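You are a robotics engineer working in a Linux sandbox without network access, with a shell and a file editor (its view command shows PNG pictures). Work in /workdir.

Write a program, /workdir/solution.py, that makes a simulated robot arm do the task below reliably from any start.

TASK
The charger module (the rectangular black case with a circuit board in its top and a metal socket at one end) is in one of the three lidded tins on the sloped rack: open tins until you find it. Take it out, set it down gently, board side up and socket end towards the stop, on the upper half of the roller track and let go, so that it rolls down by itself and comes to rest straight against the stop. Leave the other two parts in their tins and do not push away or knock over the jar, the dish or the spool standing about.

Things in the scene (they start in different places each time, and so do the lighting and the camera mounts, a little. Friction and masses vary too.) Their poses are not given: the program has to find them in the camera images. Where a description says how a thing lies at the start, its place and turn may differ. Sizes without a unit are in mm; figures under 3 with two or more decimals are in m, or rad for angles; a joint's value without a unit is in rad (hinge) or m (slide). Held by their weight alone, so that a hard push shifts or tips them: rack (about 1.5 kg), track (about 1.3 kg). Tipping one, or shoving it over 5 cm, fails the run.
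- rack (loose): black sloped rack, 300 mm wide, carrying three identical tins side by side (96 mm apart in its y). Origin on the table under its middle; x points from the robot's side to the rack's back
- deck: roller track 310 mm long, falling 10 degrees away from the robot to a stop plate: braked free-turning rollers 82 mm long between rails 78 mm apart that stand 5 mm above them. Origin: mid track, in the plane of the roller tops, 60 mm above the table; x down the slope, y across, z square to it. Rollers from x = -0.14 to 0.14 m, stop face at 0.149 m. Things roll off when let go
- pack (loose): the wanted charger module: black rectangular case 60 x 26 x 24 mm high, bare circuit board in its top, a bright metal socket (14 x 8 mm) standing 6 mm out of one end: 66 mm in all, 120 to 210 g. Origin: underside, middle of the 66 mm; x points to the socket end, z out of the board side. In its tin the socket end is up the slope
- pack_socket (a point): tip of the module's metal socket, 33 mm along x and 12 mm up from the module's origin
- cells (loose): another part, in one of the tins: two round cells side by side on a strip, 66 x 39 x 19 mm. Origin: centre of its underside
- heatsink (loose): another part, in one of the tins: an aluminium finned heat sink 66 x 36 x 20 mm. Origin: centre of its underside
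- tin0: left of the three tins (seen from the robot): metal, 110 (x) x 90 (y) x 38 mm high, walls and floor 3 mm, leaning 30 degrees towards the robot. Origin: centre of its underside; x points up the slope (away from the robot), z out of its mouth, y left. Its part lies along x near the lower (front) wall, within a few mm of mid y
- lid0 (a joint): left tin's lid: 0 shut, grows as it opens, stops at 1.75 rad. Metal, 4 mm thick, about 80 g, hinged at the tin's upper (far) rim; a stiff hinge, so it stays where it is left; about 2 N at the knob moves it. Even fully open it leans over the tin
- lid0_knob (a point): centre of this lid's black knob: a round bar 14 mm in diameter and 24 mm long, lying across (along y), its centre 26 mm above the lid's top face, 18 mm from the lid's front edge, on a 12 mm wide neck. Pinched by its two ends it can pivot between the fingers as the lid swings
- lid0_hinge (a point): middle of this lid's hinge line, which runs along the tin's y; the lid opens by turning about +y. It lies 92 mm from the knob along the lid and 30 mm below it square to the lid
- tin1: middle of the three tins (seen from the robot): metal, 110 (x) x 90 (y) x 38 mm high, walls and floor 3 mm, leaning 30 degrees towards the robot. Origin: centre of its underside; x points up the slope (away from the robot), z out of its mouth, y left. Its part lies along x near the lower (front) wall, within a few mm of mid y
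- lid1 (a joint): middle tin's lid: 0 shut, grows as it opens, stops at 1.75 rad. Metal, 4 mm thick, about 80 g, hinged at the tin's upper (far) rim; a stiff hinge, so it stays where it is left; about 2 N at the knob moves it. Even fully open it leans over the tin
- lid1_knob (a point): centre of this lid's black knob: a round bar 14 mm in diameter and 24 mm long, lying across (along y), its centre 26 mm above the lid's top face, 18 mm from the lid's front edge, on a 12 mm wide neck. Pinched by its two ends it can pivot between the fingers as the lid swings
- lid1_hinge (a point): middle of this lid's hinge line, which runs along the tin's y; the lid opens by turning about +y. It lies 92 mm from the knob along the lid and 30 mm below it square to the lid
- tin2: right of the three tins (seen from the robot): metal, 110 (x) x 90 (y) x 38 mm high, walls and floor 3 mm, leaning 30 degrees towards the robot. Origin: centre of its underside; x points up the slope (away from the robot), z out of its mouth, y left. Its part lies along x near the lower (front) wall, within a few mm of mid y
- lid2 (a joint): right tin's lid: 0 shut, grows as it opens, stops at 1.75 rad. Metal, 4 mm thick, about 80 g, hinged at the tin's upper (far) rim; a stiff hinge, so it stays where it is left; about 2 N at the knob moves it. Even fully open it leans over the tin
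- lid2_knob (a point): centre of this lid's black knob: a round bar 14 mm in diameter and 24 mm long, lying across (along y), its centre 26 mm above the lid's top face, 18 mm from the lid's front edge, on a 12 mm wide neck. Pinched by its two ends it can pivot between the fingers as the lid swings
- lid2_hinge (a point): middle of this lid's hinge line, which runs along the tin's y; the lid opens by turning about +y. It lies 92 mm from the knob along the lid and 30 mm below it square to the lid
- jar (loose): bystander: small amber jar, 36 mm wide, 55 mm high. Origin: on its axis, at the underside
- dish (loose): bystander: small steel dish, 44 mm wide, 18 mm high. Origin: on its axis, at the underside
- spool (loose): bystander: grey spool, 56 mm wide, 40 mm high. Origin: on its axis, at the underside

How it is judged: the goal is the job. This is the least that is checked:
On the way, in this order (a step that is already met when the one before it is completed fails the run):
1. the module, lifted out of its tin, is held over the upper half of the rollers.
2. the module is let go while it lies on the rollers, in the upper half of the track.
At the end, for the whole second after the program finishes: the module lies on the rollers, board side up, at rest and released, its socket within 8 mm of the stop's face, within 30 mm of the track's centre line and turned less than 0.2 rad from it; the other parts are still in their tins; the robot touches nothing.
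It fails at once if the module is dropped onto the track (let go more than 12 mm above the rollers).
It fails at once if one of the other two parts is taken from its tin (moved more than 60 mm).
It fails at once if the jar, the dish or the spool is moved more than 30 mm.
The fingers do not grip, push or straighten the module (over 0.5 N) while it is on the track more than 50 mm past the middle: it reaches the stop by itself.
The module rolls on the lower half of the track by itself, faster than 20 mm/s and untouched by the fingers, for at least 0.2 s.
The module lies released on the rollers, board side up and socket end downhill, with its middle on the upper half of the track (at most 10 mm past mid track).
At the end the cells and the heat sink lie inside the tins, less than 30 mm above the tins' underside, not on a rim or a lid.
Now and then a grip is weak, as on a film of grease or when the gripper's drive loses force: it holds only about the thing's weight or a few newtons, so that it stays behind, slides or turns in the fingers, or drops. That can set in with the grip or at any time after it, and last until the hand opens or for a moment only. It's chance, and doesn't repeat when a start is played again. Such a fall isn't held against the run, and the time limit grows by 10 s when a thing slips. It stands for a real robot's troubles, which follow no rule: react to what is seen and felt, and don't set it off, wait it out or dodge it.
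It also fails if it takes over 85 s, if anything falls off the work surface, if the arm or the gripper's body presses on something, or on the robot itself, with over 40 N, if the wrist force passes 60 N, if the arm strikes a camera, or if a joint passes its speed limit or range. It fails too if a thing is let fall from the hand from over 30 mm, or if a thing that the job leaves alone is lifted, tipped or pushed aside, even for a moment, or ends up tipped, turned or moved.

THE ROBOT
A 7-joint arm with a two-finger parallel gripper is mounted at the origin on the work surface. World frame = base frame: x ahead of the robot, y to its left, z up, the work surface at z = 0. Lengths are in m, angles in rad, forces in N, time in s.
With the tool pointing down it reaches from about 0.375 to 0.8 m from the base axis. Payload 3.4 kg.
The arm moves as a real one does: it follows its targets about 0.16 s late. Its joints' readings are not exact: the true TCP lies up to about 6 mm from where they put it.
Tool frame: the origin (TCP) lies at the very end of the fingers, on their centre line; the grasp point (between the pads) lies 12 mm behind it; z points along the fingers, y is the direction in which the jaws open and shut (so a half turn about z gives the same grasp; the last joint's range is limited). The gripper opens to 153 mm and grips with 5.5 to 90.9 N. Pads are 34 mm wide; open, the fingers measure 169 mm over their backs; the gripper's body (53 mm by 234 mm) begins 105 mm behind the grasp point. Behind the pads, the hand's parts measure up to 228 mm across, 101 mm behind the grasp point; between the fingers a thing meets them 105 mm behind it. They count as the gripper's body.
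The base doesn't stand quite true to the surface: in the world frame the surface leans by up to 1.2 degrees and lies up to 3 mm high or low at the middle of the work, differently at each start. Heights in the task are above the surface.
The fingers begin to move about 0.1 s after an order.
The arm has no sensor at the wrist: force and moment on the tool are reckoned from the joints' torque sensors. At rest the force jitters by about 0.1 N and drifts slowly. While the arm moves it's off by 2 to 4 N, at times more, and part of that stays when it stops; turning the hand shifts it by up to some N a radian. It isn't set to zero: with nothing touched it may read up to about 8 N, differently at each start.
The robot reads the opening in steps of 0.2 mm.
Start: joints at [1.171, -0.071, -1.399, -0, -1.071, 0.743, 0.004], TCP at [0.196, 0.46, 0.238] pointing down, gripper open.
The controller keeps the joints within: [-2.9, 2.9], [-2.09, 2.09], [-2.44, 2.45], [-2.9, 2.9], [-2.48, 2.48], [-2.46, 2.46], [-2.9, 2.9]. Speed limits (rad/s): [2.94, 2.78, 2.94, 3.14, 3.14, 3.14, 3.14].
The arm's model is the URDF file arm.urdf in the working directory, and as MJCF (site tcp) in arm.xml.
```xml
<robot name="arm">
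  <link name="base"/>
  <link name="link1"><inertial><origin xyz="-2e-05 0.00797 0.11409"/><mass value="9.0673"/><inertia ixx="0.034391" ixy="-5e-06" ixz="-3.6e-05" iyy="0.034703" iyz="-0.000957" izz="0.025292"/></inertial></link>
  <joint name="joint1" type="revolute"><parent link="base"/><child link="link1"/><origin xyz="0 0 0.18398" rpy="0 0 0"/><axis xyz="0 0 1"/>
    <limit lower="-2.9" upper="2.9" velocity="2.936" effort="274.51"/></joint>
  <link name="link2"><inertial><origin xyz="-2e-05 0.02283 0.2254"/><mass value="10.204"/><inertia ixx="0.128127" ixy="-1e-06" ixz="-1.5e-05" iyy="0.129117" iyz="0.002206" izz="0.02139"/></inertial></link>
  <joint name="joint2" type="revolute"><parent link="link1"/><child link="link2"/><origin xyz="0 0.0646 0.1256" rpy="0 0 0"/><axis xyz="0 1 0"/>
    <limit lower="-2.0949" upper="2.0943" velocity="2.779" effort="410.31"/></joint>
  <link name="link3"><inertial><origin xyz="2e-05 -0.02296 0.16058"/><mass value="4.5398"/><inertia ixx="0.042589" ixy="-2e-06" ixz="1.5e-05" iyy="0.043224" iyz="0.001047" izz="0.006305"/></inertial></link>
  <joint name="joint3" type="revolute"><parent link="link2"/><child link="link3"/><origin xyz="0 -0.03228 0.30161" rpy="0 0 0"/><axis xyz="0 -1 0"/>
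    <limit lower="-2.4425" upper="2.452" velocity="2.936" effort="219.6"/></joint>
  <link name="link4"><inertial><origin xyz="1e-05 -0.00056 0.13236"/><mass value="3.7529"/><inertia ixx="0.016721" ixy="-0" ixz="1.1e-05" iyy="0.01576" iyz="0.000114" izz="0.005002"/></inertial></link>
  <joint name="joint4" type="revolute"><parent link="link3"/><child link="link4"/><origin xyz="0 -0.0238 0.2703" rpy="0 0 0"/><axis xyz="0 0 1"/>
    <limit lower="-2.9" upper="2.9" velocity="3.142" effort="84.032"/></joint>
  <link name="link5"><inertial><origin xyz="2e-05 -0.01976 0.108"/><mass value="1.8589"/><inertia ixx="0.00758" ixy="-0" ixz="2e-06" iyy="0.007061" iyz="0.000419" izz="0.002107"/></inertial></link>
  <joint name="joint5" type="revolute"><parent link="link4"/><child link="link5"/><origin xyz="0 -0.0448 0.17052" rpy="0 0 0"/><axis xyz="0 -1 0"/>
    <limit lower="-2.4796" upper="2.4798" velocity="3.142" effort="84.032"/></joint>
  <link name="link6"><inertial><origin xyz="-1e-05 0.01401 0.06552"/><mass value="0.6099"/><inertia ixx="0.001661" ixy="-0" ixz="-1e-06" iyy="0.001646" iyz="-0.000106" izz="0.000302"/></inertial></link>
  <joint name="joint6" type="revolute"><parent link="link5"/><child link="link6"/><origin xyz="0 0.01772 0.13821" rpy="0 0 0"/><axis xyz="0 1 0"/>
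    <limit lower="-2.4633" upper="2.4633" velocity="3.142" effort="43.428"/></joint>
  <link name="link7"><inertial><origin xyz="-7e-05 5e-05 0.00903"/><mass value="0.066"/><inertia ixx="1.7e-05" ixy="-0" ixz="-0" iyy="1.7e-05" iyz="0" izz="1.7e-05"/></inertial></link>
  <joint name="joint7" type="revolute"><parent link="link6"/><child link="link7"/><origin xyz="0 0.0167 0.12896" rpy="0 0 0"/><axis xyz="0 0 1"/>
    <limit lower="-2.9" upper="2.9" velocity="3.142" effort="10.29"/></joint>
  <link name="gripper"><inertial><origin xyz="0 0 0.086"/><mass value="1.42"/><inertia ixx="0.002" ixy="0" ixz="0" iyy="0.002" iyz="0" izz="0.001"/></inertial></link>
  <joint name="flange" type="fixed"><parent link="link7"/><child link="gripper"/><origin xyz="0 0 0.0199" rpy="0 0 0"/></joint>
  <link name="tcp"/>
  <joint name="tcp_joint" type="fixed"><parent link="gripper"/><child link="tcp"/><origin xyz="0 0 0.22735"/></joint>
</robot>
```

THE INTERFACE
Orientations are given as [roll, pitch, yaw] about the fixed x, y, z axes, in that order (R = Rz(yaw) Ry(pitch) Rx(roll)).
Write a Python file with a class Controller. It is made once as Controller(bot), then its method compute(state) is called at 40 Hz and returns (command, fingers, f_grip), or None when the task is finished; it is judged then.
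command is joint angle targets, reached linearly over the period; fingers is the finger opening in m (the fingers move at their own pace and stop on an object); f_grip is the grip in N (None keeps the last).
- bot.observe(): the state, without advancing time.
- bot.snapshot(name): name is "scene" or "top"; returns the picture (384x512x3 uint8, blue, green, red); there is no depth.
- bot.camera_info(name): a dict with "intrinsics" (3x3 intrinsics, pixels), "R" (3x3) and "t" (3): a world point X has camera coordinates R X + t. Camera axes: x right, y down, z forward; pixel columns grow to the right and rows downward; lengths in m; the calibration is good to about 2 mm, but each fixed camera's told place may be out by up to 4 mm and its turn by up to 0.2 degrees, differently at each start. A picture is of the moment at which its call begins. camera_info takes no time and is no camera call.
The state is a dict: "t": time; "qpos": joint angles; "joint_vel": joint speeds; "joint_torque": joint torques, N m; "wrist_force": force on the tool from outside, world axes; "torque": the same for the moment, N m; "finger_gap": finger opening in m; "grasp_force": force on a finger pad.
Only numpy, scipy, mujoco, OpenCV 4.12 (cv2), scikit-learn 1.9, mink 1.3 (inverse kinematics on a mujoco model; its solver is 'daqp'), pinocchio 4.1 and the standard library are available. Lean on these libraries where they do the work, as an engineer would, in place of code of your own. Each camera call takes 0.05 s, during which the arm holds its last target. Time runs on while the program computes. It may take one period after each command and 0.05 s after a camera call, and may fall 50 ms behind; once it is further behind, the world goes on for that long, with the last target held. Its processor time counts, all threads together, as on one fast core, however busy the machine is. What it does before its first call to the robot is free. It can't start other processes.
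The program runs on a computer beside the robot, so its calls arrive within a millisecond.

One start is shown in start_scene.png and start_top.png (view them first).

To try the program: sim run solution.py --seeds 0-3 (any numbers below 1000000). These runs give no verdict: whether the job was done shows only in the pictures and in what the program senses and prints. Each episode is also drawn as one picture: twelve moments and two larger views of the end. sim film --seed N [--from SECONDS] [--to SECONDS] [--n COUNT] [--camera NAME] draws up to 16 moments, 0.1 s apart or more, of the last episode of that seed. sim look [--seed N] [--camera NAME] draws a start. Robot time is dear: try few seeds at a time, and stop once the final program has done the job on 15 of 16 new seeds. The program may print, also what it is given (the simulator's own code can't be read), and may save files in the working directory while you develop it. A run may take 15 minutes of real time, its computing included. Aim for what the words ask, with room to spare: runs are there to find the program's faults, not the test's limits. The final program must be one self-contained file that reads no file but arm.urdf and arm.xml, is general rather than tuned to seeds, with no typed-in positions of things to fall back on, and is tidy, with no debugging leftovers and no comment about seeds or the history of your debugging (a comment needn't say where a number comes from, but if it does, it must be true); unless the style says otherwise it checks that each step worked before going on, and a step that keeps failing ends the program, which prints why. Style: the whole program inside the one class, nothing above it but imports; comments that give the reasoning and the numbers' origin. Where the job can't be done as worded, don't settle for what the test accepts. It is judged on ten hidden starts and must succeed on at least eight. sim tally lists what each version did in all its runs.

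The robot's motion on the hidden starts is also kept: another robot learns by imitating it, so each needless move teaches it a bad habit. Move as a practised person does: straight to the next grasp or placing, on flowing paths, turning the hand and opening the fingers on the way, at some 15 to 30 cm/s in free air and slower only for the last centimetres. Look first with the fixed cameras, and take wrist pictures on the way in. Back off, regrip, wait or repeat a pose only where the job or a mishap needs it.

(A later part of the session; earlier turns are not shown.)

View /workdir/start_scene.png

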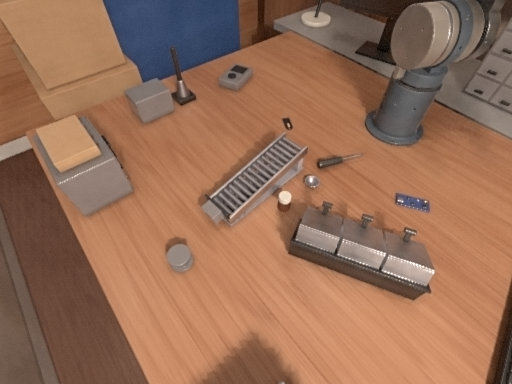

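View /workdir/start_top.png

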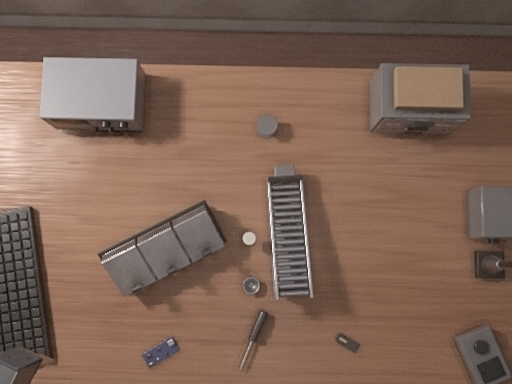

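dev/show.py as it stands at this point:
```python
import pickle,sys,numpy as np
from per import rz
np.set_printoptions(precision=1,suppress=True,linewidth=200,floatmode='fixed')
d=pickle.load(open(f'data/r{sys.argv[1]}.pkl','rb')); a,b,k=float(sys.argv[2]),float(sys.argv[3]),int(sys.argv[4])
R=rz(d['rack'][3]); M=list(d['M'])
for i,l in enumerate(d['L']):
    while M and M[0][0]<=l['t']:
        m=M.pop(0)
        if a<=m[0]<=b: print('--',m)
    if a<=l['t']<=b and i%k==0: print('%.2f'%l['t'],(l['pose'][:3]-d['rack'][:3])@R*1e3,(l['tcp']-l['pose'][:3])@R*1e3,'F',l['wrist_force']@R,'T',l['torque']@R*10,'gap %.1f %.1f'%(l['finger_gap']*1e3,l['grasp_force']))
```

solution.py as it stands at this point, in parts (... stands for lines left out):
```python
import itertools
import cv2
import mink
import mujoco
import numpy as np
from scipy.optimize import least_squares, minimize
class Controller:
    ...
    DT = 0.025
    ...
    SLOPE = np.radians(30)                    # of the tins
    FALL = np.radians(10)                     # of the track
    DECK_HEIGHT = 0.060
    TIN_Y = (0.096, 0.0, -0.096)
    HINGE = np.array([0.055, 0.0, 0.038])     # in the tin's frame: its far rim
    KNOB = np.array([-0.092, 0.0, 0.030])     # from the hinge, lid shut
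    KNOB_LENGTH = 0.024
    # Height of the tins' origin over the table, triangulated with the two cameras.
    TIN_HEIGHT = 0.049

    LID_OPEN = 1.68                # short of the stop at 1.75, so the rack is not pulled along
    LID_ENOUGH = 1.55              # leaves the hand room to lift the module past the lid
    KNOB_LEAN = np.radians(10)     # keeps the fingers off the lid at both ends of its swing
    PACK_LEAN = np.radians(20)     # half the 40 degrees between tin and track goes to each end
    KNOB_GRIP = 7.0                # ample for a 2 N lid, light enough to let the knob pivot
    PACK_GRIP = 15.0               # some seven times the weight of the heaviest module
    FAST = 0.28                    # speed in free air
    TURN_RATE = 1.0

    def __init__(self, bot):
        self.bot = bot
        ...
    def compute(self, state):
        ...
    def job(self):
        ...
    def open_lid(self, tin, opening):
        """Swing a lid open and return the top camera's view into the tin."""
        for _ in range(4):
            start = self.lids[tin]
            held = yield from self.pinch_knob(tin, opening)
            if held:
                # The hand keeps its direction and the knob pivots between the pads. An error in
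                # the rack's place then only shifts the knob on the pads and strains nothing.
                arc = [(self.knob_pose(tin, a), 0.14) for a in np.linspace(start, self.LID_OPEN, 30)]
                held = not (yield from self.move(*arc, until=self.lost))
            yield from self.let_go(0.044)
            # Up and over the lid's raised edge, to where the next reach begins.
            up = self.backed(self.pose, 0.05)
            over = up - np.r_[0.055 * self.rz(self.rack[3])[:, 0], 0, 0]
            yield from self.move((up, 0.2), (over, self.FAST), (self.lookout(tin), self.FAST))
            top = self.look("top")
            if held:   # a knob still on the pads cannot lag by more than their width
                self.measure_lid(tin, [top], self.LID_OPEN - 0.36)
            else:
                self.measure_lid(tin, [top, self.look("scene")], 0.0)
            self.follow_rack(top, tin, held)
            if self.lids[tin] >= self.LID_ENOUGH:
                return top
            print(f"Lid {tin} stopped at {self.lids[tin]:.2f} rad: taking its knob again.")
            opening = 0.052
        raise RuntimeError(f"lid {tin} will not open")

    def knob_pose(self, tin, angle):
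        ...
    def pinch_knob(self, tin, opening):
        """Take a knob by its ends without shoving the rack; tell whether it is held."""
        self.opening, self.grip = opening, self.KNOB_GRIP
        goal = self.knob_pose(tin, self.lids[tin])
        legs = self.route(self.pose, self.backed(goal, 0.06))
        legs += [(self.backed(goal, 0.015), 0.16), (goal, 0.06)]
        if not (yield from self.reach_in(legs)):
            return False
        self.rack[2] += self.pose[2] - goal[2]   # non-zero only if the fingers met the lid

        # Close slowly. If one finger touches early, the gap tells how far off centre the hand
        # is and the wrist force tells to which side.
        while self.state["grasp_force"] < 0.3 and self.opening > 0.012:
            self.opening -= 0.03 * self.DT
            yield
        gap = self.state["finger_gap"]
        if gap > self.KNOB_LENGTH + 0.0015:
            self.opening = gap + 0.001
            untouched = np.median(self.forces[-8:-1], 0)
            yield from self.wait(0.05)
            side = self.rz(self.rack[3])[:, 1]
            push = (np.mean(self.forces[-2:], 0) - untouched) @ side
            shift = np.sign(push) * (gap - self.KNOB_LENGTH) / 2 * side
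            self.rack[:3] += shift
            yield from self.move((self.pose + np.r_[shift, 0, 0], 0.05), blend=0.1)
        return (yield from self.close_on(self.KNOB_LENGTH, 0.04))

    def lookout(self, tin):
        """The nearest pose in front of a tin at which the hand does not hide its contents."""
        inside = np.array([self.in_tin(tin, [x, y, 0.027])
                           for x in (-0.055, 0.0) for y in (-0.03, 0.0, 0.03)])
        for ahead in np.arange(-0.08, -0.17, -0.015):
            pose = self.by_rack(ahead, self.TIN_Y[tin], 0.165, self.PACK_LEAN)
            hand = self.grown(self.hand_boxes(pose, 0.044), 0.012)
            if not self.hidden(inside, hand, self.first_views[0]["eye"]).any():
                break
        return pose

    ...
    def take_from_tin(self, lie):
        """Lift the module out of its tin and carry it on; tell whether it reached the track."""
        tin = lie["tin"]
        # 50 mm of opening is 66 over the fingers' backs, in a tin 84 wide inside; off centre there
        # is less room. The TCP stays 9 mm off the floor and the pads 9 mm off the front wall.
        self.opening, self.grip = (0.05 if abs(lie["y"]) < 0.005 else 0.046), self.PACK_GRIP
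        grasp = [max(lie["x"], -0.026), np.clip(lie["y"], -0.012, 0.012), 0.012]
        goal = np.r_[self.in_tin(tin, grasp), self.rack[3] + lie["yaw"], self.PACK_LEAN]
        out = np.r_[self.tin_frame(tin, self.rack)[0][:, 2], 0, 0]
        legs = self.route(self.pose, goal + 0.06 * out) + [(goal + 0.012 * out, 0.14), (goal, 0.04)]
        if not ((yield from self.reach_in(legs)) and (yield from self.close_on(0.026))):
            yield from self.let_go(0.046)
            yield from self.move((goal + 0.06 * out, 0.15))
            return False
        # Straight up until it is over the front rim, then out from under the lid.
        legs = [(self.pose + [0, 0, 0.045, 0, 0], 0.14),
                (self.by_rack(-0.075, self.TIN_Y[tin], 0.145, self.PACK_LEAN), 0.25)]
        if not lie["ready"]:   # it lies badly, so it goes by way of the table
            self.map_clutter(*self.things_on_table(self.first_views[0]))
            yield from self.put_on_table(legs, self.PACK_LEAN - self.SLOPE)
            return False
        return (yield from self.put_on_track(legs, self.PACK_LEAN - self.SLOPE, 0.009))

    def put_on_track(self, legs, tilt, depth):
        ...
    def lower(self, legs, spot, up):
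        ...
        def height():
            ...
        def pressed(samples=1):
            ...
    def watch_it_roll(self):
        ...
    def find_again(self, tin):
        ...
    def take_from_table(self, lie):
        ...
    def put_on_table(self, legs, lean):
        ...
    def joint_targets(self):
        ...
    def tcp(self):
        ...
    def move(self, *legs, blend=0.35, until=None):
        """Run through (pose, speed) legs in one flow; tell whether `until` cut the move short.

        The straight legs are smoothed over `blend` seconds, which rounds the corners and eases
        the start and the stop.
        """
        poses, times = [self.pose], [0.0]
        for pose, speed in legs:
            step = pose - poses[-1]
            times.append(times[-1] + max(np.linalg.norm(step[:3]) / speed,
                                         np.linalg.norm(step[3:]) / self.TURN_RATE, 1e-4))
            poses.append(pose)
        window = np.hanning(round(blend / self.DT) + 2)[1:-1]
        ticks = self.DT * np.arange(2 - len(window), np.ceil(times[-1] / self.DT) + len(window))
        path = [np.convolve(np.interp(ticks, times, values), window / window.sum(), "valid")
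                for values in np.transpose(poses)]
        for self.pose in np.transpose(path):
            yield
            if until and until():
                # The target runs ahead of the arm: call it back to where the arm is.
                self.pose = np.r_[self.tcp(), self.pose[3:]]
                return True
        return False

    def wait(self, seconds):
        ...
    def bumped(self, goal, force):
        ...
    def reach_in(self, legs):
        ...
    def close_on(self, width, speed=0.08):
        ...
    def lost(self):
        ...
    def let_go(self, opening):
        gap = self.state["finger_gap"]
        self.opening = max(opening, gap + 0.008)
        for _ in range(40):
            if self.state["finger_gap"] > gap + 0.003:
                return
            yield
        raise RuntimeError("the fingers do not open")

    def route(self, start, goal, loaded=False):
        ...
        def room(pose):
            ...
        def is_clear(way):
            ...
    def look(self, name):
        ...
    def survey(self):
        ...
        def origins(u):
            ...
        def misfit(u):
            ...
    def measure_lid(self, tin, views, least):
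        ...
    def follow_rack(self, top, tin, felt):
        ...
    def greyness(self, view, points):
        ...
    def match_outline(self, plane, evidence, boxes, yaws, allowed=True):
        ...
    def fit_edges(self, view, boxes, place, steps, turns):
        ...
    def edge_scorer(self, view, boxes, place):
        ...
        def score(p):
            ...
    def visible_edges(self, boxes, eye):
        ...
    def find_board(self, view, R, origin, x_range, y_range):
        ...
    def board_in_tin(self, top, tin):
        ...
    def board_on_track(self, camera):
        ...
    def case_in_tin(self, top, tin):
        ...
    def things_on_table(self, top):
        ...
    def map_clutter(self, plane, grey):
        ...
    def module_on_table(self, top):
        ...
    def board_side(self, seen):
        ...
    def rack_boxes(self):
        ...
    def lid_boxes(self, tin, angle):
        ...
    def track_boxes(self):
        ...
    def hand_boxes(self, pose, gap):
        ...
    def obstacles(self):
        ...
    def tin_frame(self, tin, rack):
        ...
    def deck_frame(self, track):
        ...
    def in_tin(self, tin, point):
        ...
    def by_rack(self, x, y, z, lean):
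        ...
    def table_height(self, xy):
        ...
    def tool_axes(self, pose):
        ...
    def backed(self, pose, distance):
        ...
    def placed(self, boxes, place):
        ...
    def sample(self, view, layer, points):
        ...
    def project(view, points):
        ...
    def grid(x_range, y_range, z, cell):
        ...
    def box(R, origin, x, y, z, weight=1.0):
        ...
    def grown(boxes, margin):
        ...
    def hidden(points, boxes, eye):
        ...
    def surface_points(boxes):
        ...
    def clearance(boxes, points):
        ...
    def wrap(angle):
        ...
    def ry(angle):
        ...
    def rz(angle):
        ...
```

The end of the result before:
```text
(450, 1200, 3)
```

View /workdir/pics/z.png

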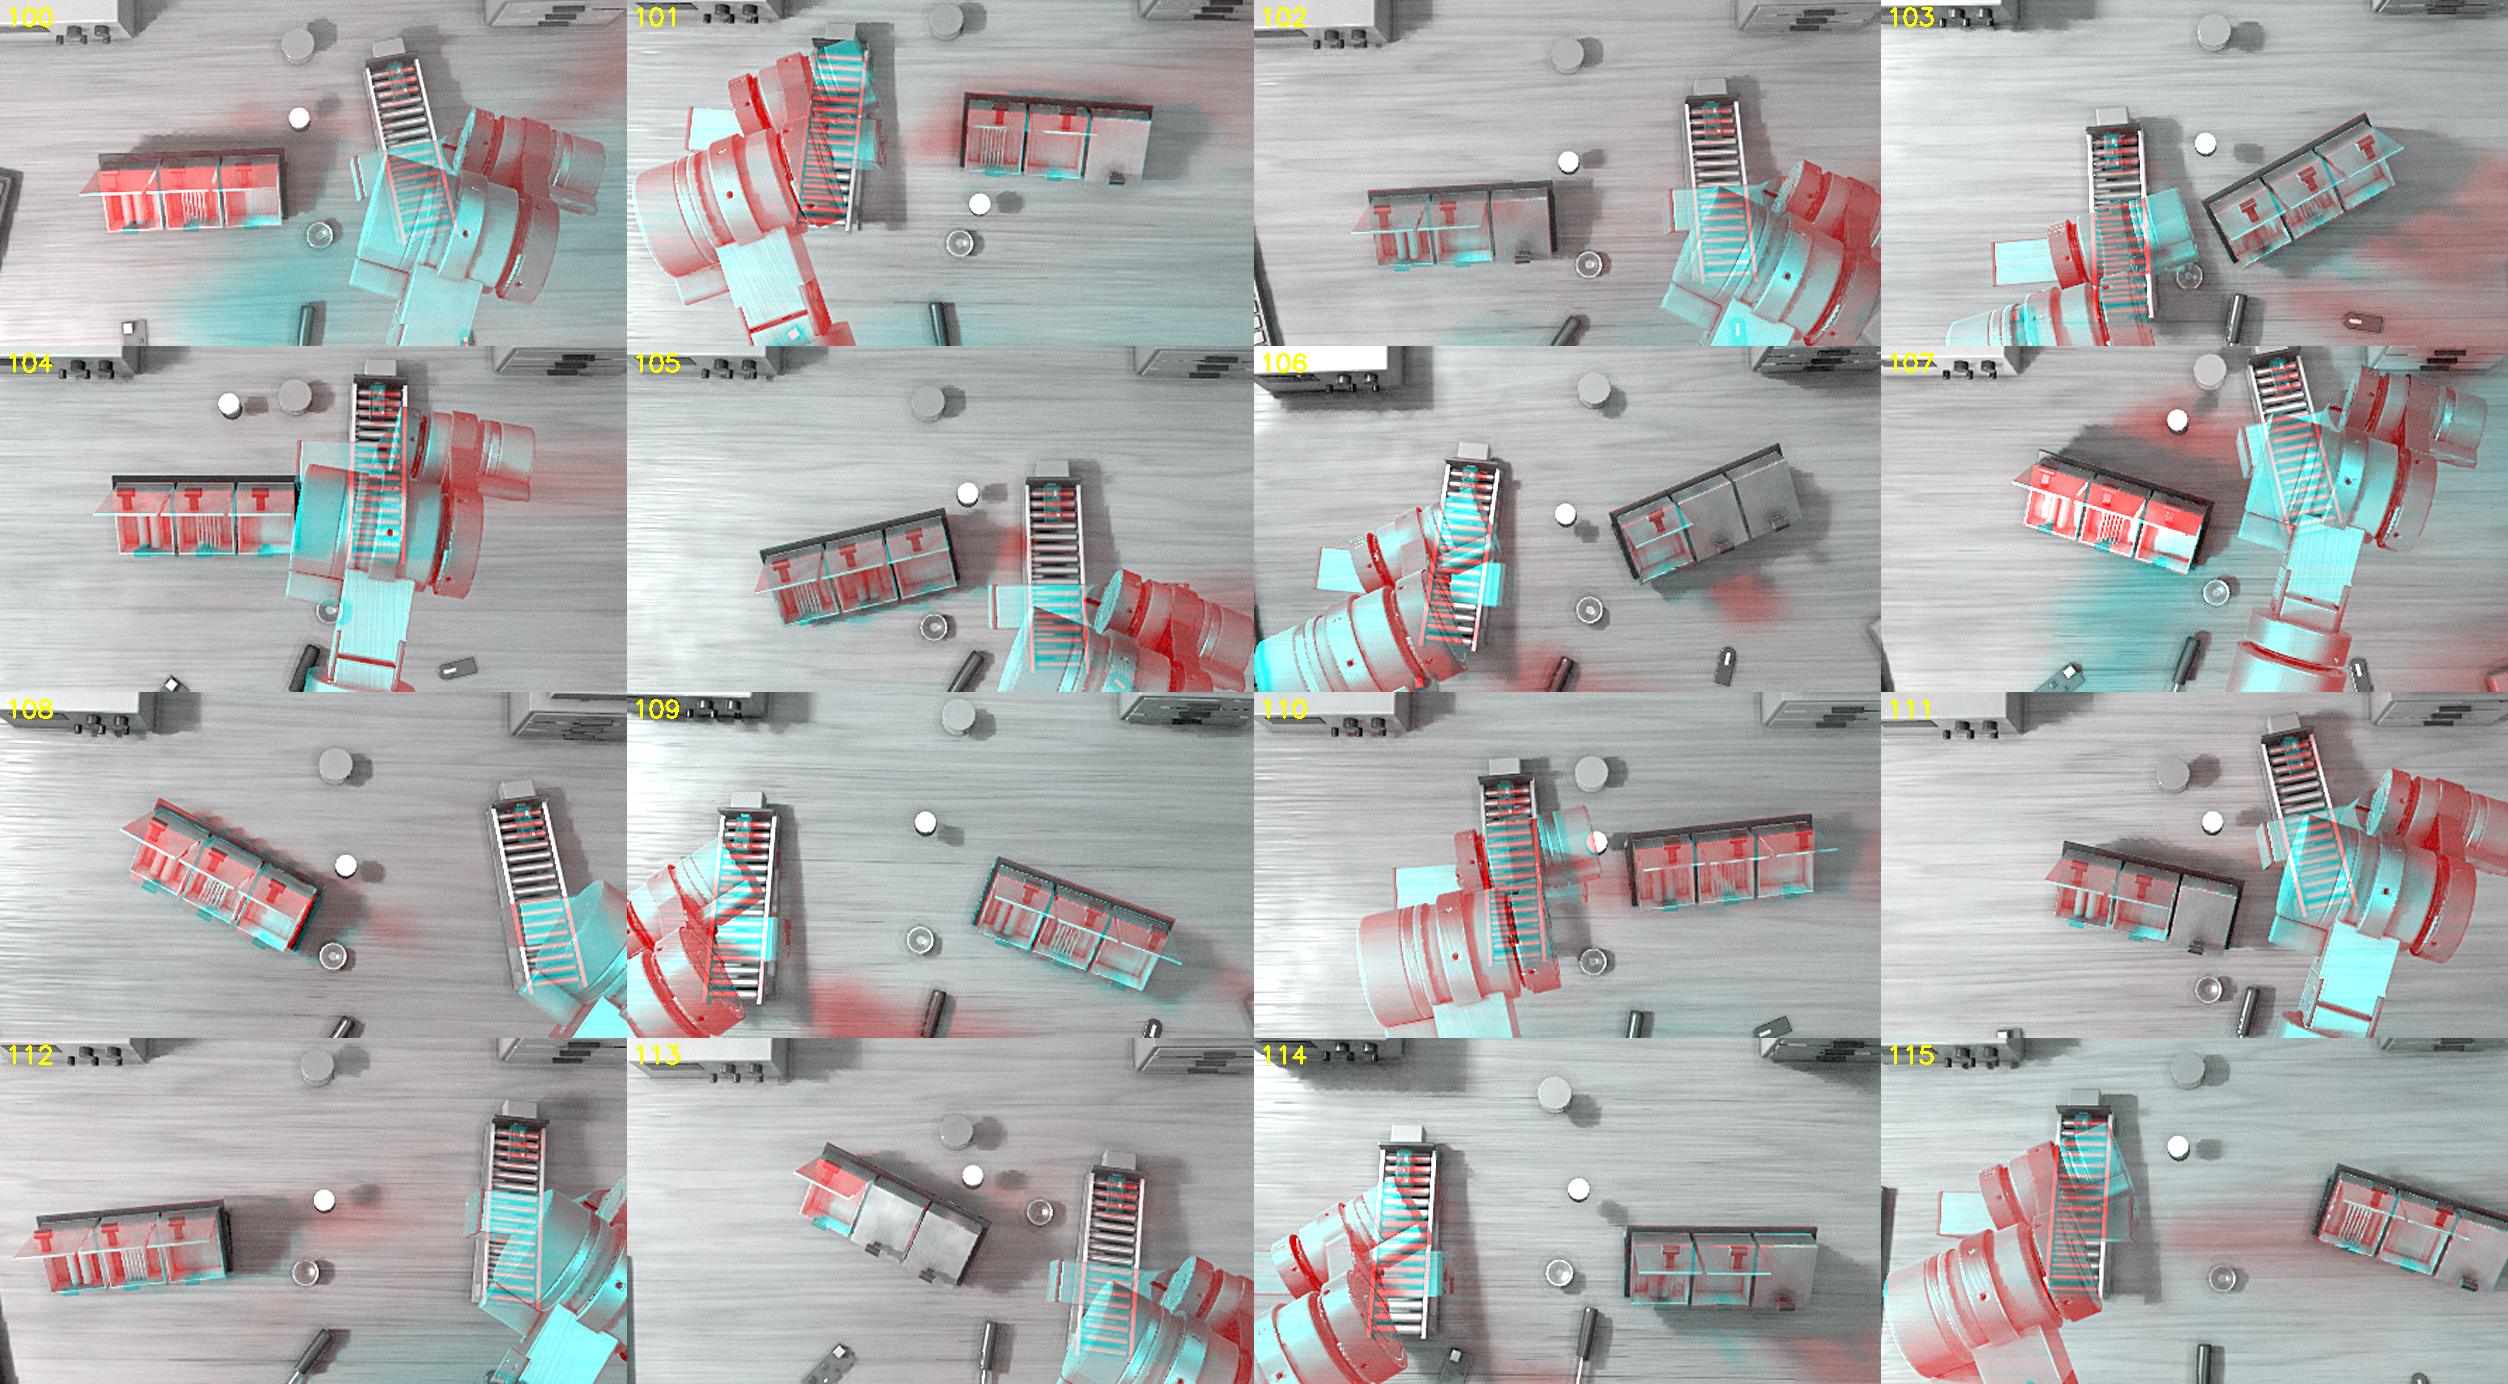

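```bash
cd /workdir; cat > dev/creep.py <<'E'
import cv2,numpy as np,subprocess,sys
s=sys.argv[1]; pts=eval(sys.argv[2]); F=[];Ts=[]
for t in np.arange(2.0,18,1.0):
    p=subprocess.run(f'sim film --seed {s} --from {t} --to {t+.75} --n 4 --camera scene'.split(),capture_output=True,text=True).stdout.split()[-1]
    f=cv2.imread(p,0); 
    if t==2: print(f.shape)
    h=f.shape[0]//2; w=f.shape[1]//2
    F+=[f[i*h:(i+1)*h,j*w:(j+1)*w] for i in(0,1) for j in(0,1)]; Ts+=list(t+np.arange(4)*.25)
np.savez(f'dev/creep{s}.npz',F=F,T=Ts); cv2.imwrite('pics/z.png',np.hstack([F[0],F[-1]]))
E
python dev/creep.py 108 0
```

View /workdir/pics/z.png

```text
(900, 1200)
```

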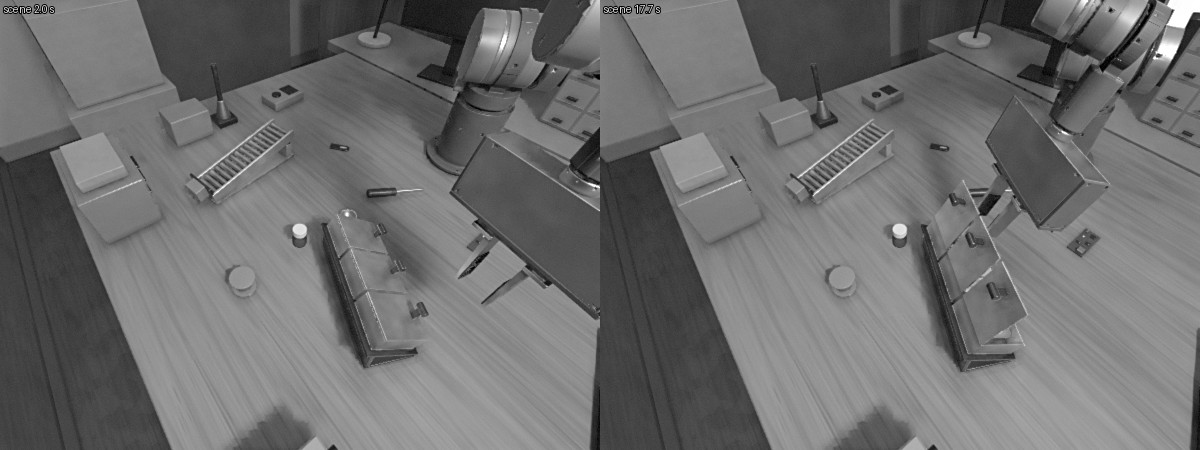

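```bash
cd /workdir; python - <<'E'
import numpy as np,cv2
d=np.load('dev/creep108.npz'); F=d['F'].astype('f')
for t,f in zip(d['T'],F):
    o=[]
    for x,y in((366,362),(322,228)):
        up=lambda a:cv2.resize(a,None,fx=5,fy=5,interpolation=cv2.INTER_CUBIC)
        r=cv2.matchTemplate(up(f[y-16:y+16,x-16:x+14]),up(F[0][y-8:y+8,x-8:x+6]),cv2.TM_CCOEFF_NORMED); l=cv2.minMaxLoc(r)[3]; o+=[(l[0]-40)/5,(l[1]-40)/5]
    print(t,o)
E
```

```text
2.0 [0.0, 0.0, 0.0, 0.0]
2.25 [0.0, 0.0, 0.0, 0.0]
2.5 [0.0, 0.0, 0.0, 0.0]
2.75 [0.0, 0.0, 0.0, 0.0]
3.0 [0.0, 0.0, 0.0, 0.0]
3.25 [0.0, 0.0, 0.0, 0.0]
3.5 [0.0, 0.0, 0.0, 0.0]
3.75 [-0.2, 0.2, 0.2, -0.2]
4.0 [-0.4, 0.2, 0.4, 0.0]
4.25 [-0.4, 0.2, 0.4, -0.2]
4.5 [-0.2, -0.2, -0.4, 0.0]
4.75 [-0.4, -0.4, -0.4, -0.2]
5.0 [-1.2, 0.6, 0.4, 0.0]
5.25 [-1.4, 0.6, 0.6, 0.0]
5.5 [-2.0, 1.0, 1.0, 0.2]
5.75 [-2.2, 1.0, 1.0, 0.4]
6.0 [-2.2, 1.0, 1.0, 0.4]
6.25 [-2.2, 1.0, 1.0, 0.4]
6.5 [-2.2, 1.0, 1.0, 0.4]
6.75 [-2.2, 1.0, 0.8, 0.4]
7.0 [-2.2, 1.0, 0.8, 0.4]
7.25 [-2.2, 1.0, 0.8, 0.4]
7.5 [-2.2, 1.0, 0.8, 0.4]
7.75 [-2.2, 1.0, 0.8, 0.4]
8.0 [-2.2, 1.0, 0.8, 0.4]
8.25 [-2.2, 1.0, 0.8, 0.4]
8.5 [-2.2, 1.0, 0.8, 0.4]
8.75 [-2.2, 1.0, 0.8, 0.4]
9.0 [-2.2, 1.0, 0.8, 0.2]
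9.25 [-2.2, 1.0, 0.6, 0.2]
9.5 [-2.2, 1.0, 0.6, 0.2]
9.75 [-2.2, 0.8, 0.6, 0.2]
10.0 [-3.0, 1.6, 0.8, 0.4]
10.25 [-3.0, 1.8, 1.0, 0.6]
10.5 [-3.0, 1.8, 1.0, 0.6]
10.75 [-3.2, 2.4, 0.8, 0.8]
11.0 [-3.2, 2.4, 0.8, 0.8]
11.25 [-3.2, 2.4, 0.8, 0.8]
11.5 [-3.2, 2.4, 1.0, 1.0]
11.75 [-3.2, 2.4, 0.8, 0.8]
12.0 [-3.2, 2.4, 0.8, 0.8]
12.25 [-3.2, 2.4, 0.8, 0.8]
12.5 [-3.2, 2.4, 0.8, 0.8]
12.75 [-3.2, 2.4, 0.8, 0.8]
13.0 [-3.2, 2.4, 0.8, 0.8]
13.25 [-3.2, 2.4, 0.8, 0.8]
13.5 [-3.2, 2.4, 0.8, 0.8]
13.75 [-3.2, 2.4, 0.8, 0.8]
14.0 [-3.0, 2.2, 0.6, 1.0]
14.25 [-3.0, 2.2, 0.6, 1.0]
14.5 [-2.8, 2.0, 0.4, 1.0]
14.75 [-2.8, 2.0, 0.4, 1.0]
15.0 [-3.2, 3.0, 0.2, 1.0]
15.25 [-3.4, 3.2, 0.2, 1.2]
15.5 [-3.2, 3.2, 0.2, 1.4]
15.75 [-3.2, 3.8, -0.2, 1.8]
16.0 [-3.2, 3.8, -0.4, 1.8]
16.25 [-3.2, 3.8, -0.4, 1.8]
16.5 [-3.2, 3.8, -0.4, 1.8]
16.75 [-3.2, 3.8, -0.4, 1.8]
17.0 [-3.2, 3.8, -0.4, 1.8]
17.25 [-3.2, 3.8, -0.4, 1.8]
17.5 [-3.2, 3.8, -0.4, 1.8]
17.75 [-3.2, 3.8, -0.4, 1.8]
```

```bash
cd /workdir; cp solution.py dev/v12.py; python - <<'E'
s=open('solution.py').read()
s=s.replace('''                # The hand keeps its direction and the knob pivots between the pads. An error in
                # the rack's place then only shifts the knob on the pads and strains nothing.
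                arc = [(self.knob_pose(tin, a), 0.14) for a in np.linspace(start, self.LID_OPEN, 30)]
                held = not (yield from self.move(*arc, until=self.lost))
''','''                held = yield from self.swing_lid(tin)
''').replace('''            start = self.lids[tin]
            held = yield from self.pinch_knob''','''            held = yield from self.pinch_knob''')
s=s.replace('''    def lookout(self, tin):''','''    def swing_lid(self, tin):
        """Carry the knob round its hinge; tell whether it stayed in the fingers."""
        # The hand keeps its direction and the knob pivots between the pads, so an error in the
        # rack's place only shifts the knob on the pads. Sideways there is no such play, and a
        # few newtons slide the rack, so there the hand gives way to what it feels.
        angles = np.linspace(self.lids[tin], self.LID_OPEN, 30)
        side, given = self.rz(self.rack[3])[:, 1], 0.0
        for _ in self.move(*[(self.knob_pose(tin, a), 0.14) for a in angles]):
            if self.lost():
                self.halt()
                return False
            push = (self.forces[-1] - self.untouched) @ side
            given = np.clip(given + 0.001 * push * self.DT, -0.005, 0.005)   # 1 mm/s per N
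            self.pose = self.pose + np.r_[given * side, 0, 0]
            yield
        return True

    def lookout(self, tin):''')
s=s.replace('''        gap = self.state["finger_gap"]
        if gap > self.KNOB_LENGTH + 0.0015:
            self.opening = gap + 0.001
            untouched = np.median(self.forces[-8:-1], 0)
''','''        gap, self.untouched = self.state["finger_gap"], np.median(self.forces[-8:-1], 0)
        if gap > self.KNOB_LENGTH + 0.0015:
            self.opening = gap + 0.001
''').replace("0) - untouched) @ side","0) - self.untouched) @ side")
s=s.replace('''                # The target runs ahead of the arm: call it back to where the arm is.
                self.pose = np.r_[self.tcp(), self.pose[3:]]
                return True
        return False
''','''                self.halt()
                return True
        return False

    def halt(self):
        """The target runs ahead of the arm: call it back to where the arm is."""
        self.pose = np.r_[self.tcp(), self.pose[3:]]
''')
s=s.replace("KNOB_GRIP = 7.0 ","KNOB_GRIP = 6.0 ")
s=s.replace('''        if not lie["ready"]:   # it lies badly, so it goes by way of the table
''','''        # If it lay badly or on its side (24 mm between the pads), it goes by way of the table.
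        if not lie["ready"] or self.held < 0.025:
''')
open('solution.py','w').write(s)
E
cd dev; cp ../solution.py .; cp ../arm.* .; cd ..; mkdir -p data; (cat solution.py dev/devtail.py; echo 'FAULT={}'; echo "_wrap('follow_rack',lambda s,a,r:s.rack_seen[0]*1e3); _wrap('survey',lambda s,a,r:s.rack_seen[0]*1e3)") > dev.py; sim run dev.py --seeds 108,101 | tee run.log; awk '/^seed/{s=$2; sub(":","",s)} /^ *FILE/{print "mv "$2" dev/data/r"s".pkl"}' run.log | sh; sim tally | tail -1; cd dev; python show.py 108 3.2 6 4;python show.py 108 8.4 11 4
```

```text
seed 108: ran (25.88 s, 0.23 s of it while the program computed)
  peaks (forces smoothed over 0.04 s; joint_speed as a share of its limit): {'wrist_N': 12.13, 'joint_speed': 0.48}
  printed:
    0.00 survey [ 574.131  152.968    0.    -437.591]
    6.96 measure_lid 1.64
    6.96 follow_rack [ 574.609  154.165    0.    -448.946]
    12.03 measure_lid 1.64
    12.03 follow_rack [ 575.571  154.449    0.    -457.686]
    17.11 measure_lid 1.64
    17.11 follow_rack [ 576.196  154.411    0.    -454.93 ]
    17.11 board_in_tin tin=2.0 x=-0.023 y=0.0028 yaw=0.0 ready=1.0
    18.91 close_on (True, 0.0259)
    18.91 route [[0.43, -0.04, 0.16], [0.5, -0.35, 0.14]]
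    22.91 lower height -2.2 grip 15
    24.28 find_board x=0.1131 y=0.0018 yaw=0.0185 area=0.0016 rear=0.082 length=0.0621
    24.53 find_board x=0.1125 y=0.0019 yaw=0.0213 area=0.0017 rear=0.082 length=0.0622
    The module rests against the stop after 24.5 s.
    FILE data/t_1708354.pkl
seed 101: ran (21.59 s, 0.24 s of it while the program computed)
  peaks (forces smoothed over 0.04 s; joint_speed as a share of its limit): {'wrist_N': 12.53, 'joint_speed': 0.48}
  printed:
    0.00 survey [ 623.574 -157.281    0.     -62.079]
    7.67 measure_lid 1.64
    7.67 follow_rack [ 624.097 -157.474    0.     -61.283]
    12.52 measure_lid 1.64
    12.52 follow_rack [ 624.544 -158.386    0.     -55.126]
    12.52 board_in_tin tin=1.0 x=-0.023 y=0.0042 yaw=0.0 ready=1.0
    14.34 close_on (True, 0.0259)
    18.37 lower height -6.5 grip 15
    19.99 find_board x=0.1142 y=0.0049 yaw=-0.0211 area=0.0013 rear=0.086 length=0.0563
    20.24 find_board x=0.1141 y=0.005 yaw=-0.0196 area=0.0013 rear=0.086 length=0.0562
    The module rests against the stop after 20.2 s.
    FILE data/t_132887.pkl
seed 101 drawn, picture: /workdir/pics/film_76_101.png
seed 108 drawn, picture: /workdir/pics/film_76_108.png
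2 run
The program as it stands hasn't run.
3.23 [-65.2  94.3  79.5] [0.1 0.3 0.5] F [ 1.6  1.9 -1.2] T [1.4 1.3 0.2] gap 39.3 0.0
3.33 [-65.2  94.3  79.5] [0.0 0.1 0.3] F [ 1.6  2.0 -1.6] T [1.3 1.6 0.2] gap 36.4 0.0
3.43 [-65.2  94.3  79.5] [0.0 0.1 0.1] F [ 1.5  2.0 -1.7] T [1.2 1.8 0.4] gap 33.4 0.0
3.53 [-65.2  94.3  79.5] [0.0 0.1 0.1] F [ 1.4  2.1 -1.5] T [1.6 1.7 0.4] gap 30.4 0.0
3.63 [-65.2  94.3  79.5] [ 0.1 -0.3  0.0] F [ 2.2 -0.7 -0.2] T [-6.4  0.3 -1.0] gap 27.4 1.9
3.73 [-65.2  92.3  79.5] [ 0.4  1.4 -0.0] F [ 2.4  3.3 -2.1] T [2.3 1.1 0.4] gap 26.4 0.0
-- (3.7833, 'close_on')
3.83 [-65.2  92.2  79.5] [ 0.6  1.3 -0.4] F [ 2.9  2.9 -1.5] T [2.2 0.3 0.3] gap 28.9 0.0
3.93 [-65.2  92.2  79.5] [ 0.3  0.4 -0.6] F [ 3.6  2.5 -1.4] T [ 1.8 -0.4 -0.2] gap 28.1 0.0
4.03 [-65.2  92.2  79.5] [ 0.2  0.4 -0.4] F [ 1.8  6.2 -3.8] T [8.9 4.1 1.7] gap 24.7 1.5
4.13 [-65.2  92.2  79.5] [ 0.1  0.7 -0.2] F [ 3.1  4.4 -3.7] T [5.1 0.6 0.9] gap 23.9 6.0
4.23 [-65.3  92.4  79.9] [ 0.2  0.5 -0.6] F [ 3.3  4.8 -3.7] T [6.3 0.0 1.0] gap 23.9 6.0
4.33 [-65.9  92.7  84.3] [ 0.7  0.1 -4.9] F [ 3.7  5.5 -4.0] T [ 7.6 -0.5  1.2] gap 23.9 6.0
4.43 [-66.7  93.1  95.3] [  1.2  -0.9 -14.5] F [ 1.8  5.3 -5.5] T [9.5 4.1 1.8] gap 23.9 6.0
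4.53 [-66.3  93.3 109.1] [ -0.3  -2.0 -22.3] F [ 0.9  4.0 -6.4] T [7.9 6.4 1.2] gap 23.9 6.0
4.63 [-64.0  93.4 122.8] [ -3.3  -2.2 -24.2] F [ 0.1  0.7 -5.7] T [-0.5  7.7 -0.3] gap 23.9 6.0
4.73 [-59.6  93.1 136.0] [ -6.3  -1.1 -23.0] F [ 1.5 -0.2 -4.2] T [-4.4  3.0 -0.6] gap 23.9 6.0
4.83 [-53.4  92.9 148.5] [ -8.9   0.3 -21.2] F [ 2.3 -1.7 -4.5] T [-5.8  2.7 -1.7] gap 23.9 6.0
4.93 [-45.5  92.6 159.9] [-11.9   0.7 -19.5] F [ 1.7 -1.5 -4.7] T [-5.6  3.9 -1.4] gap 23.9 6.0
5.03 [-36.0  92.4 170.1] [-14.7   0.8 -17.6] F [ 1.0 -1.8 -3.3] T [-4.6  5.4 -1.7] gap 23.9 6.0
5.13 [-25.2  92.4 178.8] [-17.6   0.6 -15.6] F [-0.8  0.0 -3.0] T [-1.0  8.1 -0.7] gap 23.9 6.0
5.23 [-13.2  92.6 185.9] [-20.0   0.3 -12.9] F [-0.3  2.7 -2.8] T [0.9 8.0 0.1] gap 23.9 6.0
5.33 [ -0.3  92.6 191.1] [-21.8   0.1  -9.7] F [-0.1 -0.1 -0.4] T [-2.4  7.2 -1.1] gap 23.9 6.0
5.43 [ 11.9  92.6 194.4] [-21.8   0.1  -6.2] F [-0.4 -1.5 -0.9] T [-5.0  7.8 -1.5] gap 23.9 6.0
5.53 [ 18.6  92.3 195.7] [-15.8   0.3  -2.6] F [ 0.1 -2.6 -0.1] T [-6.3  6.4 -1.8] gap 23.9 6.0
5.63 [ 19.9  91.9 195.9] [-6.2  0.7 -0.1] F [ 0.3 -1.6  1.2] T [-5.6  5.7 -1.4] gap 23.9 6.0
-- (5.6833, 'let_go')
5.73 [ 19.9  91.9 195.9] [-0.8  0.8  0.6] F [ 0.1 -0.3  3.9] T [-2.6  4.5 -0.9] gap 23.9 6.0
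5.83 [ 19.9  91.9 195.9] [0.4 0.8 0.5] F [ 2.3  1.0 -2.1] T [ 0.3  1.3 -0.2] gap 28.9 0.0
5.93 [ 19.5  91.8 198.3] [ 0.5  0.4 -2.2] F [ 2.2  0.8 -2.4] T [ 0.0  1.2 -0.3] gap 41.6 0.0
8.48 [-63.6  -2.9  79.5] [0.2 0.7 1.0] F [ 2.4  0.4 -2.9] T [-0.6  1.3 -0.4] gap 34.6 0.0
8.58 [-63.6  -2.9  79.5] [0.2 0.5 0.7] F [ 2.6  1.1 -2.6] T [ 0.2  0.9 -0.4] gap 31.6 0.0
8.68 [-63.6  -2.9  79.5] [0.1 0.3 0.4] F [ 2.2  0.8 -2.2] T [ 0.2  1.2 -0.2] gap 28.6 0.0
8.78 [-63.6  -2.9  79.5] [0.1 0.6 0.3] F [-0.3  2.9 -2.3] T [5.8 6.8 0.7] gap 25.6 1.4
8.88 [-63.6  -1.7  79.5] [0.1 0.0 0.2] F [ 2.4 -0.0 -1.9] T [-0.5  0.9 -0.5] gap 25.1 0.0
-- (8.9083, 'close_on')
8.98 [-63.6  -1.7  79.5] [-0.1 -0.3 -0.3] F [ 2.2  1.2 -2.7] T [0.5 1.4 0.0] gap 27.1 0.0
9.08 [-63.6  -1.7  79.5] [ 0.0 -0.6 -0.7] F [ 1.4  1.6 -3.2] T [2.3 2.7 0.4] gap 25.4 0.7
9.18 [-63.6  -1.7  79.5] [ 0.1 -0.3 -0.5] F [ 2.0  1.4 -4.0] T [ 0.8  2.5 -0.1] gap 23.9 6.0
9.28 [-63.6  -1.7  79.7] [ 0.0 -0.3 -0.5] F [ 1.8  0.9 -4.2] T [ 0.1  2.7 -0.0] gap 23.9 6.0
9.38 [-64.1  -1.7  82.5] [ 0.5 -0.3 -3.3] F [ 2.0  0.7 -4.6] T [-0.6  2.1 -0.3] gap 23.9 6.0
9.48 [-65.0  -1.6  92.0] [  1.2  -0.3 -12.1] F [ 3.6  2.1 -4.4] T [ 2.5 -1.1  0.5] gap 23.9 6.0
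9.58 [-65.0  -1.3 105.6] [  0.4  -0.9 -20.8] F [ 2.4  5.6 -5.8] T [9.6 3.2 1.8] gap 23.9 6.0
9.68 [-63.2  -1.0 119.4] [ -2.5  -1.3 -23.9] F [-0.7  2.2 -6.6] T [2.8 7.9 0.8] gap 23.9 6.0
9.78 [-59.3  -1.1 132.8] [ -5.8  -1.1 -23.3] F [ 2.2 -2.4 -6.1] T [-7.4  4.5 -1.9] gap 23.9 6.0
9.88 [-53.6  -1.3 145.5] [ -8.5   0.2 -21.7] F [ 0.3 -1.0 -3.1] T [-4.4  5.7 -1.0] gap 23.9 6.0
9.98 [-46.1  -1.5 157.2] [-11.3   0.8 -19.9] F [ 1.2 -1.1 -5.6] T [-5.7  5.9 -1.5] gap 23.9 6.0
10.08 [-37.0  -1.6 167.7] [-14.1   0.6 -18.2] F [ 0.1 -1.3 -3.7] T [-5.2  7.5 -1.4] gap 23.9 6.0
10.18 [-26.4  -1.7 176.8] [-16.9   0.5 -16.1] F [-0.2 -2.4 -3.8] T [-5.0  7.3 -1.6] gap 23.9 6.0
10.28 [-14.7  -1.9 184.3] [-19.3   0.4 -13.4] F [ 1.0 -1.1 -4.2] T [-4.1  6.4 -1.5] gap 23.9 6.0
10.38 [ -2.0  -2.0 190.0] [-21.2   0.3 -10.3] F [ 0.3 -0.9 -2.9] T [-4.2  7.0 -1.2] gap 23.9 6.0
10.48 [ 10.7  -2.1 193.8] [-22.0   0.2  -6.9] F [-1.2 -2.3 -1.8] T [-5.9  8.3 -1.4] gap 23.9 6.0
10.58 [ 19.2  -2.3 195.5] [-17.7   0.3  -3.2] F [-0.6 -1.5 -1.1] T [-5.3  7.2 -1.1] gap 23.9 6.0
10.68 [ 21.4  -2.5 195.8] [-8.4  0.4 -0.4] F [ 1.0 -1.0 -0.2] T [-5.5  5.5 -1.3] gap 23.9 6.0
-- (10.7583, 'let_go')
10.78 [ 21.5  -2.6 195.9] [-1.7  0.4  0.7] F [-0.3 -1.6  3.4] T [-5.8  5.1 -1.2] gap 23.9 6.0
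10.88 [ 21.5  -2.6 195.9] [0.2 0.4 0.7] F [ 3.2  2.0 -2.4] T [ 1.1  0.4 -0.1] gap 25.6 0.0
10.98 [ 21.3  -2.6 197.1] [ 0.4  0.7 -0.8] F [ 3.4  1.8 -2.3] T [ 0.9 -0.1 -0.3] gap 40.1 0.0
```

```bash
cd /workdir; sim tally | tail -2; sed -i 's/for _ in self.move(\*\[(self.knob_pose(tin, a), 0.14) for a in angles\]):/for _ in self.move(*[(self.knob_pose(tin, a), 0.115) for a in angles], blend=0.55):/' solution.py; (cat solution.py dev/devtail.py; echo 'FAULT={}'; echo "_wrap('follow_rack',lambda s,a,r:s.rack_seen[0]*1e3); _wrap('survey',lambda s,a,r:s.rack_seen[0]*1e3)") > dev.py; sim run dev.py --seeds 108,109 | tee run.log; awk '/^seed/{s=$2; sub(":","",s)} /^ *FILE/{print "mv "$2" dev/data/r"s".pkl"}' run.log | sh; sim tally | tail -2; cd dev; python show.py 108 4.1 6.4 4
```

```text
version 13, dev.py: 2 runs, on seeds 101,108; peak wrist force 12 N, highest fall 0 mm, largest shift of a thing to be left alone 6 mm
The program as it stands hasn't run.
seed 108: ran (27.17 s, 0.23 s of it while the program computed)
  peaks (forces smoothed over 0.04 s; joint_speed as a share of its limit): {'wrist_N': 12.42, 'joint_speed': 0.48}
  printed:
    0.00 survey [ 574.131  152.968    0.    -437.591]
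    7.40 measure_lid 1.64
    7.40 follow_rack [ 575.219  153.832    0.    -458.648]
    12.93 measure_lid 1.64
    12.93 follow_rack [ 575.087  154.592    0.    -456.975]
    18.48 measure_lid 1.64
    18.48 follow_rack [ 577.125  155.071    0.    -455.851]
    18.48 board_in_tin tin=2.0 x=-0.023 y=0.0029 yaw=0.0 ready=1.0
    20.27 close_on (True, 0.0259)
    20.27 route [[0.43, -0.04, 0.16], [0.5, -0.35, 0.14]]
    24.20 lower height -1.3 grip 15
    25.57 find_board x=0.1133 y=0.0018 yaw=0.013 area=0.0016 rear=0.084 length=0.0602
    25.82 find_board x=0.1127 y=0.0019 yaw=0.0303 area=0.0016 rear=0.082 length=0.0622
    The module rests against the stop after 25.8 s.
    FILE data/t_1708354.pkl
seed 109: ran (32.0 s, 0.23 s of it while the program computed)
  peaks (forces smoothed over 0.04 s; joint_speed as a share of its limit): {'wrist_N': 11.57, 'joint_speed': 0.44}
  printed:
    0.00 survey [ 482.445 -223.075    0.    -332.33 ]
    8.03 measure_lid 1.64
    8.03 follow_rack [ 482.955 -223.406    0.    -331.609]
    13.32 measure_lid 1.64
    13.32 follow_rack [ 482.998 -223.429    0.    -330.595]
    18.90 measure_lid 1.64
    18.90 follow_rack [ 482.965 -224.409    0.    -320.945]
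    18.90 board_in_tin tin=2.0 x=-0.023 y=-0.0001 yaw=0.0 ready=1.0
    20.73 close_on (True, 0.0261)
    21.32 lower height -6.7 grip 15
    The module slipped from the fingers.
    22.35 board_in_tin tin=2.0 x=-0.023 y=0.0009 yaw=0.0 ready=1.0
    24.18 close_on (True, 0.0261)
    29.02 lower height -6.2 grip 15
    30.40 find_board x=0.1141 y=0.0031 yaw=-0.007 area=0.0013 rear=0.086 length=0.0561
    30.65 find_board x=0.1138 y=0.0034 yaw=0.0095 area=0.0013 rear=0.086 length=0.0561
    The module rests against the stop after 30.6 s.
    FILE data/t_4138843.pkl
seed 108 drawn, picture: /workdir/pics/film_78_108.png
seed 109 drawn, picture: /workdir/pics/film_78_109.png
2 run
version 14, dev.py: 2 runs, on seeds 108-109; peak wrist force 12 N, highest fall 0 mm, largest shift of a thing to be left alone 8 mm
The program as it stands hasn't run.
4.12 [-65.8  92.1  79.5] [ 0.1  0.7 -0.2] F [ 3.3  4.2 -3.3] T [5.2 0.4 0.8] gap 23.9 6.0
4.22 [-65.8  92.3  79.6] [ 0.1  0.5 -0.3] F [ 3.4  5.1 -3.2] T [ 6.4 -0.3  1.0] gap 23.9 6.0
4.33 [-66.0  92.6  80.9] [ 0.3  0.1 -1.5] F [ 3.7  5.3 -3.4] T [ 7.1 -0.9  1.0] gap 23.9 6.0
4.42 [-66.5  93.0  85.1] [ 0.8 -0.2 -5.4] F [ 1.9  6.7 -4.6] T [10.9  3.6  2.0] gap 23.9 6.0
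4.53 [-67.1  93.3  93.2] [  0.9  -1.1 -11.5] F [ 2.3  5.0 -4.6] T [9.3 3.3 1.2] gap 23.9 6.0
4.62 [-67.1  93.5 103.8] [  0.1  -1.5 -16.8] F [ 1.1  4.2 -6.6] T [7.2 6.9 0.9] gap 23.9 6.0
4.72 [-65.9  93.6 115.1] [ -1.7  -1.7 -19.3] F [-0.4  2.2 -4.5] T [2.8 8.3 0.6] gap 23.9 6.0
4.83 [-63.4  93.4 126.3] [ -3.8  -1.4 -19.4] F [ 3.4 -2.0 -5.4] T [-6.8  1.2 -1.8] gap 23.9 6.0
4.92 [-59.6  93.1 137.0] [ -5.6  -0.1 -18.5] F [ 1.8 -2.0 -5.3] T [-5.9  3.8 -1.5] gap 23.9 6.0
5.03 [-54.5  92.8 147.2] [ -7.5   0.5 -17.6] F [ 1.4 -1.3 -4.9] T [-5.0  4.5 -1.4] gap 23.9 6.0
5.12 [-48.2  92.6 156.8] [ -9.6   0.6 -16.4] F [ 0.5 -0.9 -3.5] T [-4.2  5.5 -1.0] gap 23.9 6.0
5.22 [-40.9  92.4 165.5] [-11.5   0.6 -15.0] F [ 1.3  0.7 -3.9] T [-2.4  5.5 -0.8] gap 23.9 6.0
5.33 [-32.6  92.5 173.3] [-13.5   0.4 -13.7] F [ 0.2  1.0 -2.7] T [ 0.2  7.3 -0.6] gap 23.9 6.0
5.42 [-23.4  92.5 180.1] [-15.4   0.3 -12.3] F [-0.9  0.1 -2.5] T [-0.9  9.0 -0.7] gap 23.9 6.0
5.53 [-13.5  92.5 185.7] [-16.5   0.5 -10.6] F [-1.4 -0.6 -1.6] T [-0.9  9.3 -0.9] gap 23.9 6.0
5.62 [ -3.0  92.6 190.1] [-17.6   0.4  -8.6] F [-1.5  1.5 -1.6] T [ 0.5 10.0 -0.3] gap 24.2 6.0
5.72 [  6.9  92.6 193.2] [-17.4   0.3  -6.3] F [-2.2  0.9  0.6] T [-0.5 10.2 -0.6] gap 24.2 6.0
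5.83 [ 14.4  92.6 195.0] [-14.5   0.3  -3.9] F [-1.5 -0.0  2.6] T [-1.6  8.4 -0.9] gap 24.2 6.0
5.92 [ 18.2  92.4 195.7] [-9.0  0.4 -2.0] F [-0.2 -0.4  2.5] T [-1.7  5.9 -1.1] gap 24.2 6.0
6.03 [ 19.2  92.3 195.8] [-3.7  0.4 -0.9] F [0.2 1.9 2.0] T [ 1.2  5.3 -0.0] gap 24.2 6.0
-- (6.125, 'let_go')
6.12 [ 19.3  92.3 195.9] [-0.9  0.4 -0.5] F [ 0.2  1.8 -0.1] T [ 1.8  5.8 -0.3] gap 24.2 6.0
6.22 [ 19.3  92.3 195.9] [-0.5  0.4 -0.4] F [ 0.6  2.9 -0.3] T [ 4.1  4.9 -0.1] gap 24.2 6.0
6.33 [ 19.2  92.3 196.4] [-0.6 -0.0 -1.1] F [ 2.4  1.8 -3.7] T [ 0.5  1.4 -0.0] gap 37.3 0.0
```

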